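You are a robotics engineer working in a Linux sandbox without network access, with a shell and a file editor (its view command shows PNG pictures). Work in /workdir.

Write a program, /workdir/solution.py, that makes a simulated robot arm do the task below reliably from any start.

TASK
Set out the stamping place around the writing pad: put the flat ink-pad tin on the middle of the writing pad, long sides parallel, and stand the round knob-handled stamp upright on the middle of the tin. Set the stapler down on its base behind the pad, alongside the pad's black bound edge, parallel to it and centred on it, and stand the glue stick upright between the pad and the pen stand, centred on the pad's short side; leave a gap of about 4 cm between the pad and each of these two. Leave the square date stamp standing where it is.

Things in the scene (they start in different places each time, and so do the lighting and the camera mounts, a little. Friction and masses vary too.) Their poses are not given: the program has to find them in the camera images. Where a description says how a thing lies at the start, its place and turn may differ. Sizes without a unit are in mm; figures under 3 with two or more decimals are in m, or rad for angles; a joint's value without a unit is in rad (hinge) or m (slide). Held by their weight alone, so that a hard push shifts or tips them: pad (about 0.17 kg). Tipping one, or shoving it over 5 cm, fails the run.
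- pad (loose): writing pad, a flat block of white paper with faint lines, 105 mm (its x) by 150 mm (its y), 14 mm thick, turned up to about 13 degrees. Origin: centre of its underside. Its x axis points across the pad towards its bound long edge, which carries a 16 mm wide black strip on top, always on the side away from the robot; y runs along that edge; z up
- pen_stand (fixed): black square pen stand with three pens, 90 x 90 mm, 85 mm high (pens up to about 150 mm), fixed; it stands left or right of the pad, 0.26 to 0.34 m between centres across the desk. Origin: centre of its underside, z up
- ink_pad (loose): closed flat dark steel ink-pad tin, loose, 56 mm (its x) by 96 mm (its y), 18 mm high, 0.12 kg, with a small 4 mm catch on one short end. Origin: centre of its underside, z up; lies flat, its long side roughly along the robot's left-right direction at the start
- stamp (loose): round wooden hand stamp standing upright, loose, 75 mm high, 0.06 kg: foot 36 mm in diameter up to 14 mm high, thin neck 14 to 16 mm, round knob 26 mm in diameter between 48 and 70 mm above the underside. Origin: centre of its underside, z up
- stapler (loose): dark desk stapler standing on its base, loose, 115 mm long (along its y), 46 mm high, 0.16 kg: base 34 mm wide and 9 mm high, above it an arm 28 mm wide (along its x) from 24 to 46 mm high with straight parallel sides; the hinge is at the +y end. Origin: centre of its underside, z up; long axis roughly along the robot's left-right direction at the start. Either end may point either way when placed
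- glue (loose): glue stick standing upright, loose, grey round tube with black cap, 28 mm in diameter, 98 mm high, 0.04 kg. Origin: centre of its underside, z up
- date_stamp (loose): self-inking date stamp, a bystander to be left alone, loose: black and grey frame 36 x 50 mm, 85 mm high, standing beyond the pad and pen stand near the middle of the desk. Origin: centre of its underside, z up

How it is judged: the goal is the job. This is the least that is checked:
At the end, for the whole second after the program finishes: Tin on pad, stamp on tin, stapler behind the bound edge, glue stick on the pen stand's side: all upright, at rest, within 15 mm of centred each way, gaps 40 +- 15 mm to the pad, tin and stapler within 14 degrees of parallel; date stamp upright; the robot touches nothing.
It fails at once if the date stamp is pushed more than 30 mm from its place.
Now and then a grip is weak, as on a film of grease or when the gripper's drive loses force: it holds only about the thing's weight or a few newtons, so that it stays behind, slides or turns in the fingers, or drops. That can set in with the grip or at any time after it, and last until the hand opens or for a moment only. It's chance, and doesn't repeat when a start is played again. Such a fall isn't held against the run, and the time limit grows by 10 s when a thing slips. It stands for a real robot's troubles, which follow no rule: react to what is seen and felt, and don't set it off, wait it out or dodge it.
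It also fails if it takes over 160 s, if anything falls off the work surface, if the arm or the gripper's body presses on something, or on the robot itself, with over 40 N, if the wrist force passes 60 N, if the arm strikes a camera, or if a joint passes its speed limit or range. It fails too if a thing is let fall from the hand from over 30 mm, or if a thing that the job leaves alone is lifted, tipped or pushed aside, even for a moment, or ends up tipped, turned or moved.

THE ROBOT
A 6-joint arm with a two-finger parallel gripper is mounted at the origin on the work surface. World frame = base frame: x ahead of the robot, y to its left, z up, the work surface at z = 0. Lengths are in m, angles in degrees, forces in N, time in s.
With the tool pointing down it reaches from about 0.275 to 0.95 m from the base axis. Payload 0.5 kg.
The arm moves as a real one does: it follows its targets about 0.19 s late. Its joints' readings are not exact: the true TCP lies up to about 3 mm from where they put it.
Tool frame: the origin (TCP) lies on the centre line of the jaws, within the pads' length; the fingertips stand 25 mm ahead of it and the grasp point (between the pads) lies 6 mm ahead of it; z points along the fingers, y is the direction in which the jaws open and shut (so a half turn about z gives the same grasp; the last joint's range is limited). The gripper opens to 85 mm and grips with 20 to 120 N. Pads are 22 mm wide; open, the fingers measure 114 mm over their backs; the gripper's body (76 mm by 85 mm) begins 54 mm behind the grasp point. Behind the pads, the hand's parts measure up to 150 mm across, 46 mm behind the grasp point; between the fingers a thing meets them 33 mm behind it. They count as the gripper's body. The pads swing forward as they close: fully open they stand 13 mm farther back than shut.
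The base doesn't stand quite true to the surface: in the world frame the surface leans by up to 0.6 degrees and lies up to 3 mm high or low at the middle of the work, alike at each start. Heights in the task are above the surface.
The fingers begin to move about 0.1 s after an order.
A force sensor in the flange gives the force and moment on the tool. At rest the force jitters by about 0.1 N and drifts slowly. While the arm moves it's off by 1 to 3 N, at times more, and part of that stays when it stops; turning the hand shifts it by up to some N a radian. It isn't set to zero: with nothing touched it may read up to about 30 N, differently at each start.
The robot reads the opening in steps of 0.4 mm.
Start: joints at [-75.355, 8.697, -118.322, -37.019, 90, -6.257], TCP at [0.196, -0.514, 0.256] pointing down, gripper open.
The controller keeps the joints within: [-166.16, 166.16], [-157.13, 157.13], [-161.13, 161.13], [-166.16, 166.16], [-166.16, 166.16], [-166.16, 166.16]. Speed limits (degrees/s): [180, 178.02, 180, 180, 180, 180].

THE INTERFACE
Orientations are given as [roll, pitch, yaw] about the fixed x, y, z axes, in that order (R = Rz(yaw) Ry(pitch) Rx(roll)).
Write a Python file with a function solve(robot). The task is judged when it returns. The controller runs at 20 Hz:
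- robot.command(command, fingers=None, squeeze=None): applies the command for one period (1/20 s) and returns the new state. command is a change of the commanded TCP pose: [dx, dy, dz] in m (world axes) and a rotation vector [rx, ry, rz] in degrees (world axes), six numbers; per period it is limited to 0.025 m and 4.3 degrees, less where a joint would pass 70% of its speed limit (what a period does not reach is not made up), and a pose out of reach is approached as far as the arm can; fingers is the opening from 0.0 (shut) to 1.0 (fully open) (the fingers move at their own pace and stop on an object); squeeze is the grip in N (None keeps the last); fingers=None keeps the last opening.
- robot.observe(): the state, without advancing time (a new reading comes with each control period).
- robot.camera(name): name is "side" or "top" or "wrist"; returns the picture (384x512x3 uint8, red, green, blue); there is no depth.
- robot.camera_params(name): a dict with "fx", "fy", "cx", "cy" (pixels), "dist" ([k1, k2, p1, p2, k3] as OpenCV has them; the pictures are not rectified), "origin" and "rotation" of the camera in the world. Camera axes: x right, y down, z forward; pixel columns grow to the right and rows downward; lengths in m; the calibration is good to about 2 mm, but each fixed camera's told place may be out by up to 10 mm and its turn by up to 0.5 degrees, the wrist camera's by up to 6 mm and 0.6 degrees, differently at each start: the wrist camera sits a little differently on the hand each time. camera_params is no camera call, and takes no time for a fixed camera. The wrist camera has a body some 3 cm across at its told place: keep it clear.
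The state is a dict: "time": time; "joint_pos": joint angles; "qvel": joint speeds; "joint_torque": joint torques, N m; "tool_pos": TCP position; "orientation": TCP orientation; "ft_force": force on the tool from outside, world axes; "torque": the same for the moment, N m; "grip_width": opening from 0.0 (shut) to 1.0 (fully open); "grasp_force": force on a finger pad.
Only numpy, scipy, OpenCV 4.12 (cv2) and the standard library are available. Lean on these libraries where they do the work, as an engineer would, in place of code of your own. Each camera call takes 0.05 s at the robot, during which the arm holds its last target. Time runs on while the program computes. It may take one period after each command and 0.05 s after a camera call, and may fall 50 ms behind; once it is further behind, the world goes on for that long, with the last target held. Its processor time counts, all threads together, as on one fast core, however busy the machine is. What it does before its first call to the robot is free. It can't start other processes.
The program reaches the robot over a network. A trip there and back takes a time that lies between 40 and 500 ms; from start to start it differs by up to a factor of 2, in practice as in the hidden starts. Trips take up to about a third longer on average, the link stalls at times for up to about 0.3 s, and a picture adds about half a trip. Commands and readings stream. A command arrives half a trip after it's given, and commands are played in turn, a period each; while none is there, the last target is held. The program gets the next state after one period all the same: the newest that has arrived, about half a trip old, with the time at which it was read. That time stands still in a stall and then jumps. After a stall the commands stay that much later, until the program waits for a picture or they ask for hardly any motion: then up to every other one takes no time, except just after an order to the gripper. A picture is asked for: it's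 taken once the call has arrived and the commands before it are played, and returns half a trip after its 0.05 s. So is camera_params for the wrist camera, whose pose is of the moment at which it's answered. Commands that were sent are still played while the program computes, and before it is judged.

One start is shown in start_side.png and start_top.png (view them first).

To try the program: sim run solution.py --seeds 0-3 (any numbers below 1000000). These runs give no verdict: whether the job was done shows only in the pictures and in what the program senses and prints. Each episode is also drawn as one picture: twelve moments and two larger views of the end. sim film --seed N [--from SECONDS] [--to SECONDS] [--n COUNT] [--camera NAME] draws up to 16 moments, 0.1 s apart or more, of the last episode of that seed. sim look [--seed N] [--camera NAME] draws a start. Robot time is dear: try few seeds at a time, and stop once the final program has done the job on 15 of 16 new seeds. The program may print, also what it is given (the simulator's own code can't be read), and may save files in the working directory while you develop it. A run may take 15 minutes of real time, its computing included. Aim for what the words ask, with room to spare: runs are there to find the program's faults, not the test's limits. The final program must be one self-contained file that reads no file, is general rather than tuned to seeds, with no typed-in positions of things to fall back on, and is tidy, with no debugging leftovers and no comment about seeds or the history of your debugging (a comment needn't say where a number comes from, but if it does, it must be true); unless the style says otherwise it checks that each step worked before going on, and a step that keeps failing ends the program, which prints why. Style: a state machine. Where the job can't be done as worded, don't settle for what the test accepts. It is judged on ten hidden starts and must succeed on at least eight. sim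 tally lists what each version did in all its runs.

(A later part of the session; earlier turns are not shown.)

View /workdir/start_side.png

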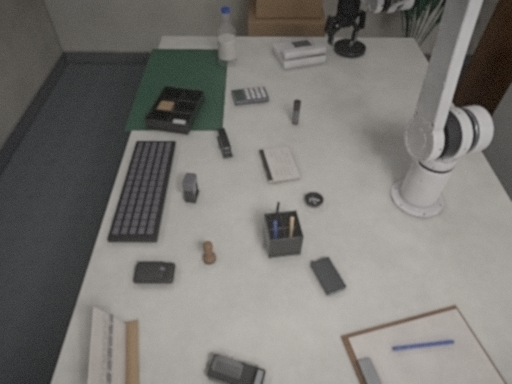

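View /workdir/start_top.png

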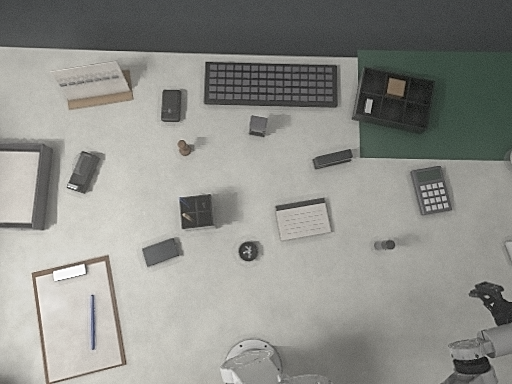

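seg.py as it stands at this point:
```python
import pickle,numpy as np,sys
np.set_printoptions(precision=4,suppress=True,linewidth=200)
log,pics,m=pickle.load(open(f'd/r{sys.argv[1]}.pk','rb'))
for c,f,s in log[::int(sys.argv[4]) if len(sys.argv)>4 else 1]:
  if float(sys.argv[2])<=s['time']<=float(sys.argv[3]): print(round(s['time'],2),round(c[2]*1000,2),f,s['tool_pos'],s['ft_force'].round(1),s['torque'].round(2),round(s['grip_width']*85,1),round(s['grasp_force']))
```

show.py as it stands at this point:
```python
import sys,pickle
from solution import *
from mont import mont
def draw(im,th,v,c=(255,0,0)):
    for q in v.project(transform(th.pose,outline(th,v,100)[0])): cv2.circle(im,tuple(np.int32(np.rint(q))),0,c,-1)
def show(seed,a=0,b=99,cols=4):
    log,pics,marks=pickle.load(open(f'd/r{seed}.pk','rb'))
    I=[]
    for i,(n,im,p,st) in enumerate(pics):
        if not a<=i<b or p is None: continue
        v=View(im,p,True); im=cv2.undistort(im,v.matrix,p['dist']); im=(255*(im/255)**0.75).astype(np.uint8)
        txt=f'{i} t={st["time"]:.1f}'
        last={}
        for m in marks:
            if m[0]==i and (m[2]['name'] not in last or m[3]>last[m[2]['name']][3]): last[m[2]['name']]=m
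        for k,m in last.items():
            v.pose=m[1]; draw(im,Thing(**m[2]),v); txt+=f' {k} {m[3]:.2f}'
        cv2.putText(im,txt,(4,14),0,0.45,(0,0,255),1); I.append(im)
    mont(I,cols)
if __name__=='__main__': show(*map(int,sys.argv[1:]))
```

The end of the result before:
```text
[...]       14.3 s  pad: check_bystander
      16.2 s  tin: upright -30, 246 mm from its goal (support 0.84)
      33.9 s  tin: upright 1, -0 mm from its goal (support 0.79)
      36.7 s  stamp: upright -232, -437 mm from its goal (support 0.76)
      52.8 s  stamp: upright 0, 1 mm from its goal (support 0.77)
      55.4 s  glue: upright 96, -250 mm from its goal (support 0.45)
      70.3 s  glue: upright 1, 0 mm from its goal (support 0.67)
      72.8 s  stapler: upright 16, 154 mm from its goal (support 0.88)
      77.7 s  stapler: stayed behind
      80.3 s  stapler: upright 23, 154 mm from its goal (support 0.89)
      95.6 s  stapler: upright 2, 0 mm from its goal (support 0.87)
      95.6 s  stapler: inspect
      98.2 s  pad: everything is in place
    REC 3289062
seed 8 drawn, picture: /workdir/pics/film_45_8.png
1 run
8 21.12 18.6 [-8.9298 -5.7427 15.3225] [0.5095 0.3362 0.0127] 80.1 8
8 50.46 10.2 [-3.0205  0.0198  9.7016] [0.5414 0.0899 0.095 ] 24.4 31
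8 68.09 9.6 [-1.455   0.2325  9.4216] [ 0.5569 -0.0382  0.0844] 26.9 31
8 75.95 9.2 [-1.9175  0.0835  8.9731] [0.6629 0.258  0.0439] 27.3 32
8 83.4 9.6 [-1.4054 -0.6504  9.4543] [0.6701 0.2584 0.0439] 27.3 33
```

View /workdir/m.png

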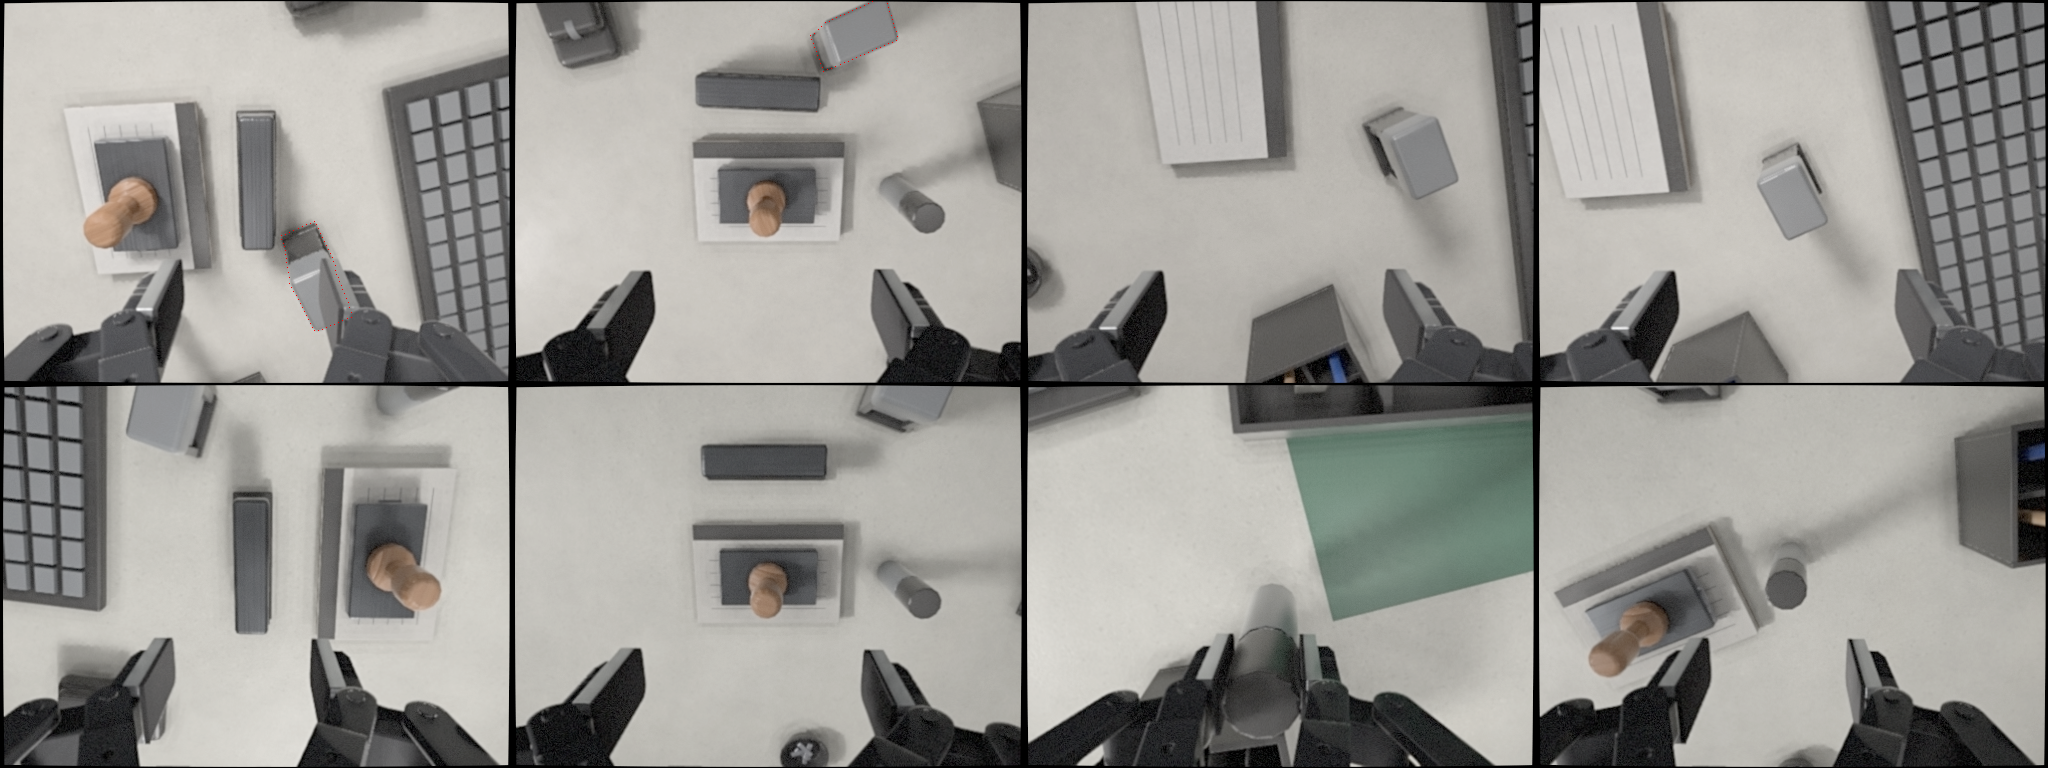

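```bash
cd /workdir; python3 seg.py 0 42 47.5 3; echo; python3 seg.py 0 68.5 73 3; echo; python3 seg.py 8 75.7 78.5 2; python3 show.py 8 13 21
```

View /workdir/m.png

```text
42.13 0.0 0.0 [0.6174 0.3278 0.0644] [-2.3 -4.9 -8.1] [-0.21  0.03  0.07] 53.5 0
42.28 0.0 0.0 [0.6173 0.3278 0.0642] [-2.4 -4.7 -8. ] [-0.2   0.03  0.05] 31.5 0
42.43 0.0 0.0 [0.6175 0.3279 0.0644] [-2.9 -5.  -5.8] [-0.25  0.15  0.06] 24.4 29
42.81 0.57 None [0.6175 0.3279 0.0643] [-3.  -4.6 -7.7] [-0.18  0.15  0.05] 25.2 13
42.96 2.29 None [0.6175 0.3279 0.0643] [-2.9 -4.7 -7.6] [-0.18  0.15  0.06] 25.2 13
43.11 3.57 None [0.6168 0.3275 0.0638] [-2.  -4.4 -7.4] [-0.23 -0.14  0.05] 25.2 13
43.26 1.86 None [0.6162 0.3273 0.0696] [-2.6 -4.7 -8.7] [-0.19  0.03  0.05] 25.2 12
43.41 0.14 None [0.617  0.3276 0.0813] [-3.  -4.6 -9. ] [-0.21  0.04  0.05] 25.2 12
43.56 0.0 None [0.617  0.3277 0.0871] [-2.5 -4.3 -8.8] [-0.21  0.04  0.05] 25.2 12
43.88 0.0 None [0.6167 0.3275 0.0881] [-2.7 -4.8 -8.9] [-0.19  0.03  0.05] 25.2 12
44.07 0.0 None [0.6168 0.3276 0.0884] [-2.7 -4.8 -8.9] [-0.21  0.03  0.06] 25.2 12
44.22 -0.65 None [0.6168 0.3276 0.0885] [-2.7 -4.8 -9.1] [-0.2   0.04  0.05] 25.2 12
44.37 -0.65 None [0.6168 0.3276 0.0885] [-2.8 -4.7 -9.1] [-0.21  0.04  0.05] 25.2 12
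44.52 -0.65 None [0.6169 0.3276 0.0886] [-2.6 -4.5 -9. ] [-0.2   0.04  0.05] 25.2 12
44.67 -0.65 None [0.6175 0.3279 0.0881] [-2.6 -4.8 -8.4] [-0.2   0.05  0.05] 25.2 12
44.82 -0.65 None [0.6172 0.3278 0.0843] [-2.7 -4.5 -8.6] [-0.2   0.03  0.05] 25.2 12
44.97 -0.65 None [0.6171 0.3277 0.0814] [-2.5 -4.8 -9.2] [-0.19  0.02  0.06] 25.2 12
45.12 -0.65 None [0.6172 0.3277 0.0793] [-2.7 -4.9 -8.6] [-0.21  0.04  0.06] 25.2 12
45.27 -0.65 None [0.6172 0.3277 0.0773] [-2.9 -4.5 -8.5] [-0.2   0.03  0.06] 25.2 12
45.42 -0.65 None [0.6172 0.3277 0.0753] [-2.9 -4.8 -8.7] [-0.2   0.05  0.05] 25.2 12
45.57 -0.3 None [0.6172 0.3278 0.0734] [-3.1 -5.2 -8.4] [-0.2   0.06  0.04] 25.2 12
45.72 -0.3 None [0.6174 0.3278 0.0716] [-2.6 -4.2 -8.6] [-0.2   0.04  0.05] 25.2 12
45.87 -0.3 None [0.6175 0.3279 0.0705] [-2.7 -4.7 -8.6] [-0.19  0.04  0.05] 25.2 12
46.02 -0.3 None [0.6175 0.3279 0.0696] [-2.5 -4.6 -8.5] [-0.19  0.04  0.04] 25.2 12
46.17 -0.3 None [0.6175 0.3279 0.0686] [-2.8 -4.6 -8.4] [-0.2   0.03  0.05] 25.2 12
46.32 -0.3 None [0.6175 0.3279 0.0677] [-2.8 -5.  -8.7] [-0.19  0.04  0.05] 25.2 12
46.47 -0.3 None [0.6175 0.3279 0.0668] [-2.3 -4.5 -8.9] [-0.21  0.06  0.05] 25.2 12
46.62 -0.3 None [0.6175 0.3279 0.0659] [-2.8 -5.  -8.6] [-0.21  0.03  0.06] 25.2 12
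46.77 -0.3 None [0.6175 0.3279 0.065 ] [-2.9 -4.7 -8.4] [-0.21  0.04  0.06] 25.2 12
46.92 0.0 None [0.6174 0.3279 0.064 ] [-2.6 -4.4 -8.4] [-0.2   0.05  0.06] 25.2 12
47.07 0.0 None [0.6176 0.3279 0.0637] [-2.7 -4.5 -6.9] [-0.18  0.01  0.06] 25.2 13
47.22 0.0 None [0.6176 0.3279 0.0635] [-2.3 -4.2 -6.9] [-0.18 -0.02  0.05] 25.2 13
47.37 0.0 0.6588235294117647 [0.6176 0.3279 0.0634] [-2.3 -4.7 -6.7] [-0.17 -0.03  0.05] 25.2 13

68.57 0.0 0.0 [ 0.6372 -0.2254  0.0825] [ 0.2 -6.5 -7.7] [-0.23 -0.08  0.06] 56.0 0
68.72 0.0 0.0 [ 0.6372 -0.2254  0.0824] [ 0.  -6.3 -8. ] [-0.22 -0.09  0.06] 46.4 0
68.87 0.0 0.0 [ 0.6373 -0.2255  0.0824] [ 1.  -6.7 -7. ] [-0.27 -0.16  0.06] 27.3 30
69.02 0.0 0.0 [ 0.6373 -0.2255  0.0824] [ 0.  -6.5 -7.2] [-0.21 -0.1   0.06] 27.3 30
69.39 1.14 None [ 0.6373 -0.2255  0.0824] [-0.  -6.2 -7.2] [-0.21 -0.1   0.06] 27.3 30
69.54 2.86 None [ 0.6373 -0.2255  0.0824] [-0.2 -6.2 -7.1] [-0.22 -0.1   0.06] 27.3 30
69.69 3.0 None [ 0.6362 -0.225   0.0826] [ 0.1 -6.3 -8.5] [-0.21 -0.07  0.06] 27.3 30
69.84 1.29 None [ 0.6359 -0.2249  0.091 ] [ 0.3 -6.5 -9.2] [-0.22 -0.08  0.07] 27.3 30
69.99 0.0 None [ 0.636  -0.2249  0.1009] [-0.  -5.7 -8.3] [-0.21 -0.08  0.06] 27.3 30
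70.14 0.0 None [ 0.6357 -0.2248  0.1048] [ 0.3 -6.  -8.8] [-0.21 -0.07  0.05] 27.3 30
70.29 0.0 None [ 0.6356 -0.2247  0.1052] [ 0.  -6.1 -8.7] [-0.19 -0.08  0.06] 27.3 30
70.67 0.0 None [ 0.6369 -0.2253  0.1068] [-0.2 -6.3 -8.5] [-0.21 -0.08  0.06] 26.9 33
70.82 -0.65 None [ 0.637  -0.2254  0.107 ] [-0.1 -6.1 -8.5] [-0.21 -0.07  0.06] 26.9 33
70.97 -0.65 None [ 0.637  -0.2253  0.107 ] [-0.1 -6.4 -8.4] [-0.21 -0.07  0.05] 26.9 33
71.12 -0.65 None [ 0.637  -0.2253  0.107 ] [ 0.  -6.2 -8.5] [-0.21 -0.06  0.07] 26.9 33
71.27 -0.65 None [ 0.6378 -0.2256  0.1072] [-0.3 -6.1 -8.4] [-0.21 -0.06  0.07] 26.9 33
71.42 -0.65 None [ 0.6377 -0.2256  0.1039] [ 0.5 -5.9 -7.9] [-0.22 -0.07  0.05] 26.9 33
71.57 -0.65 None [ 0.6377 -0.2256  0.1008] [ 0.1 -6.4 -8.4] [-0.2  -0.06  0.05] 26.9 33
71.72 -0.65 None [ 0.6378 -0.2256  0.0987] [-0.1 -6.3 -8.2] [-0.2  -0.06  0.06] 26.9 33
71.87 -0.65 None [ 0.638  -0.2257  0.0968] [-0.1 -6.7 -8.3] [-0.21 -0.07  0.07] 26.9 33
72.02 -0.65 None [ 0.6381 -0.2258  0.0949] [-0.2 -6.5 -7.9] [-0.2  -0.06  0.06] 26.9 33
72.17 -0.65 None [ 0.6381 -0.2258  0.093 ] [-0.1 -6.  -8. ] [-0.22 -0.07  0.05] 26.9 33
72.32 -0.3 None [ 0.6375 -0.2255  0.0905] [-0.1 -5.9 -8.4] [-0.2  -0.07  0.07] 26.9 33
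72.47 -0.3 None [ 0.6372 -0.2254  0.0888] [ 0.2 -6.2 -8.3] [-0.21 -0.08  0.06] 26.9 33
72.62 -0.3 None [ 0.6372 -0.2253  0.0878] [-0.1 -6.3 -8.2] [-0.22 -0.07  0.06] 26.9 33
72.77 2.47 None [ 0.6374 -0.2255  0.0873] [-0.8 -6.  -4.2] [-0.18  0.18  0.05] 26.9 33
72.92 0.0 None [ 0.6377 -0.2256  0.0873] [-1.5 -5.7 -1.6] [-0.15  0.31  0.05] 26.9 34

75.7 0.0 0.0 [0.6627 0.258  0.0439] [-1.   1.3  4.5] [ 0.07 -0.04  0.02] 56.0 0
75.8 0.0 0.0 [0.6627 0.258  0.0438] [-1.1  1.5  4.5] [ 0.07 -0.04  0.03] 48.9 0
75.9 0.0 0.0 [0.6627 0.258  0.0437] [-1.1  1.4  4.5] [ 0.07 -0.04  0.03] 34.0 0
76.0 0.0 0.0 [0.6632 0.2581 0.044 ] [-0.4  1.8  4.1] [ 0.08 -0.09  0.03] 27.3 31
76.1 0.0 0.0 [0.6631 0.2581 0.0439] [-1.2  1.4  4.8] [ 0.02 -0.01  0.03] 27.3 31
76.53 0.57 None [0.6637 0.2583 0.0444] [-1.3  1.4  3.8] [0.06 0.01 0.04] 27.6 5
76.62 1.71 None [0.6637 0.2583 0.0444] [-1.5  1.4  3.7] [0.06 0.02 0.03] 27.6 5
76.72 2.86 None [0.6637 0.2583 0.0443] [-1.   1.4  4.5] [ 0.07 -0.08  0.03] 27.6 5
76.83 3.57 None [0.6632 0.2581 0.044 ] [-0.7  1.4  4. ] [ 0.08 -0.09  0.02] 27.6 5
76.92 2.43 None [0.6626 0.2579 0.0453] [-0.8  0.8  3.2] [ 0.06 -0.04  0.03] 27.6 4
77.03 1.29 None [0.6634 0.2582 0.0528] [-1.4  1.7  4.2] [0.06 0.02 0.02] 27.6 3
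77.12 0.14 None [0.6643 0.2585 0.061 ] [-1.   1.7  3.9] [0.05 0.01 0.04] 27.6 4
77.22 0.0 None [0.6648 0.2586 0.0666] [-1.1  1.   3.7] [0.06 0.02 0.03] 27.3 5
77.33 0.0 None [0.6649 0.2586 0.0691] [-1.1  1.1  3.8] [ 0.05 -0.03  0.02] 12.0 0
77.42 0.0 None [0.6647 0.2586 0.0697] [-1.1  1.   3.4] [ 0.05 -0.03  0.02] 0.0 0
77.53 0.0 None [0.6646 0.2585 0.0697] [-1.1  1.   3.6] [ 0.06 -0.03  0.03] 0.0 0
77.62 0.0 None [0.6645 0.2585 0.0697] [-1.1  0.9  3.7] [ 0.05 -0.04  0.01] 0.0 0
77.72 0.0 0.6588235294117647 [0.664  0.2584 0.0694] [-1.   1.3  3.3] [ 0.06 -0.03  0.02] 0.0 0
77.83 0.0 0.6588235294117647 [0.6638 0.2583 0.0693] [-1.2  0.8  3.8] [ 0.06 -0.03  0.03] 0.0 0
77.92 0.0 0.6588235294117647 [0.6637 0.2583 0.0692] [-1.1  1.2  3.9] [ 0.05 -0.03  0.03] 7.1 0
78.03 0.0 0.6588235294117647 [0.6636 0.2582 0.0692] [-1.   1.   3.7] [ 0.04 -0.02  0.03] 22.0 0
78.12 0.0 0.6588235294117647 [0.6636 0.2582 0.0692] [-1.   1.2  4. ] [ 0.06 -0.02  0.03] 36.9 0
78.22 0.0 0.6588235294117647 [0.6635 0.2582 0.0692] [-1.1  1.2  3.9] [ 0.06 -0.03  0.02] 51.7 0
78.33 0.0 None [0.6635 0.2583 0.0692] [-1.3  1.1  3.8] [ 0.06 -0.03  0.02] 56.0 0
78.42 1.43 None [0.6635 0.2583 0.0692] [-0.8  1.1  3.8] [ 0.05 -0.03  0.02] 56.0 0
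```

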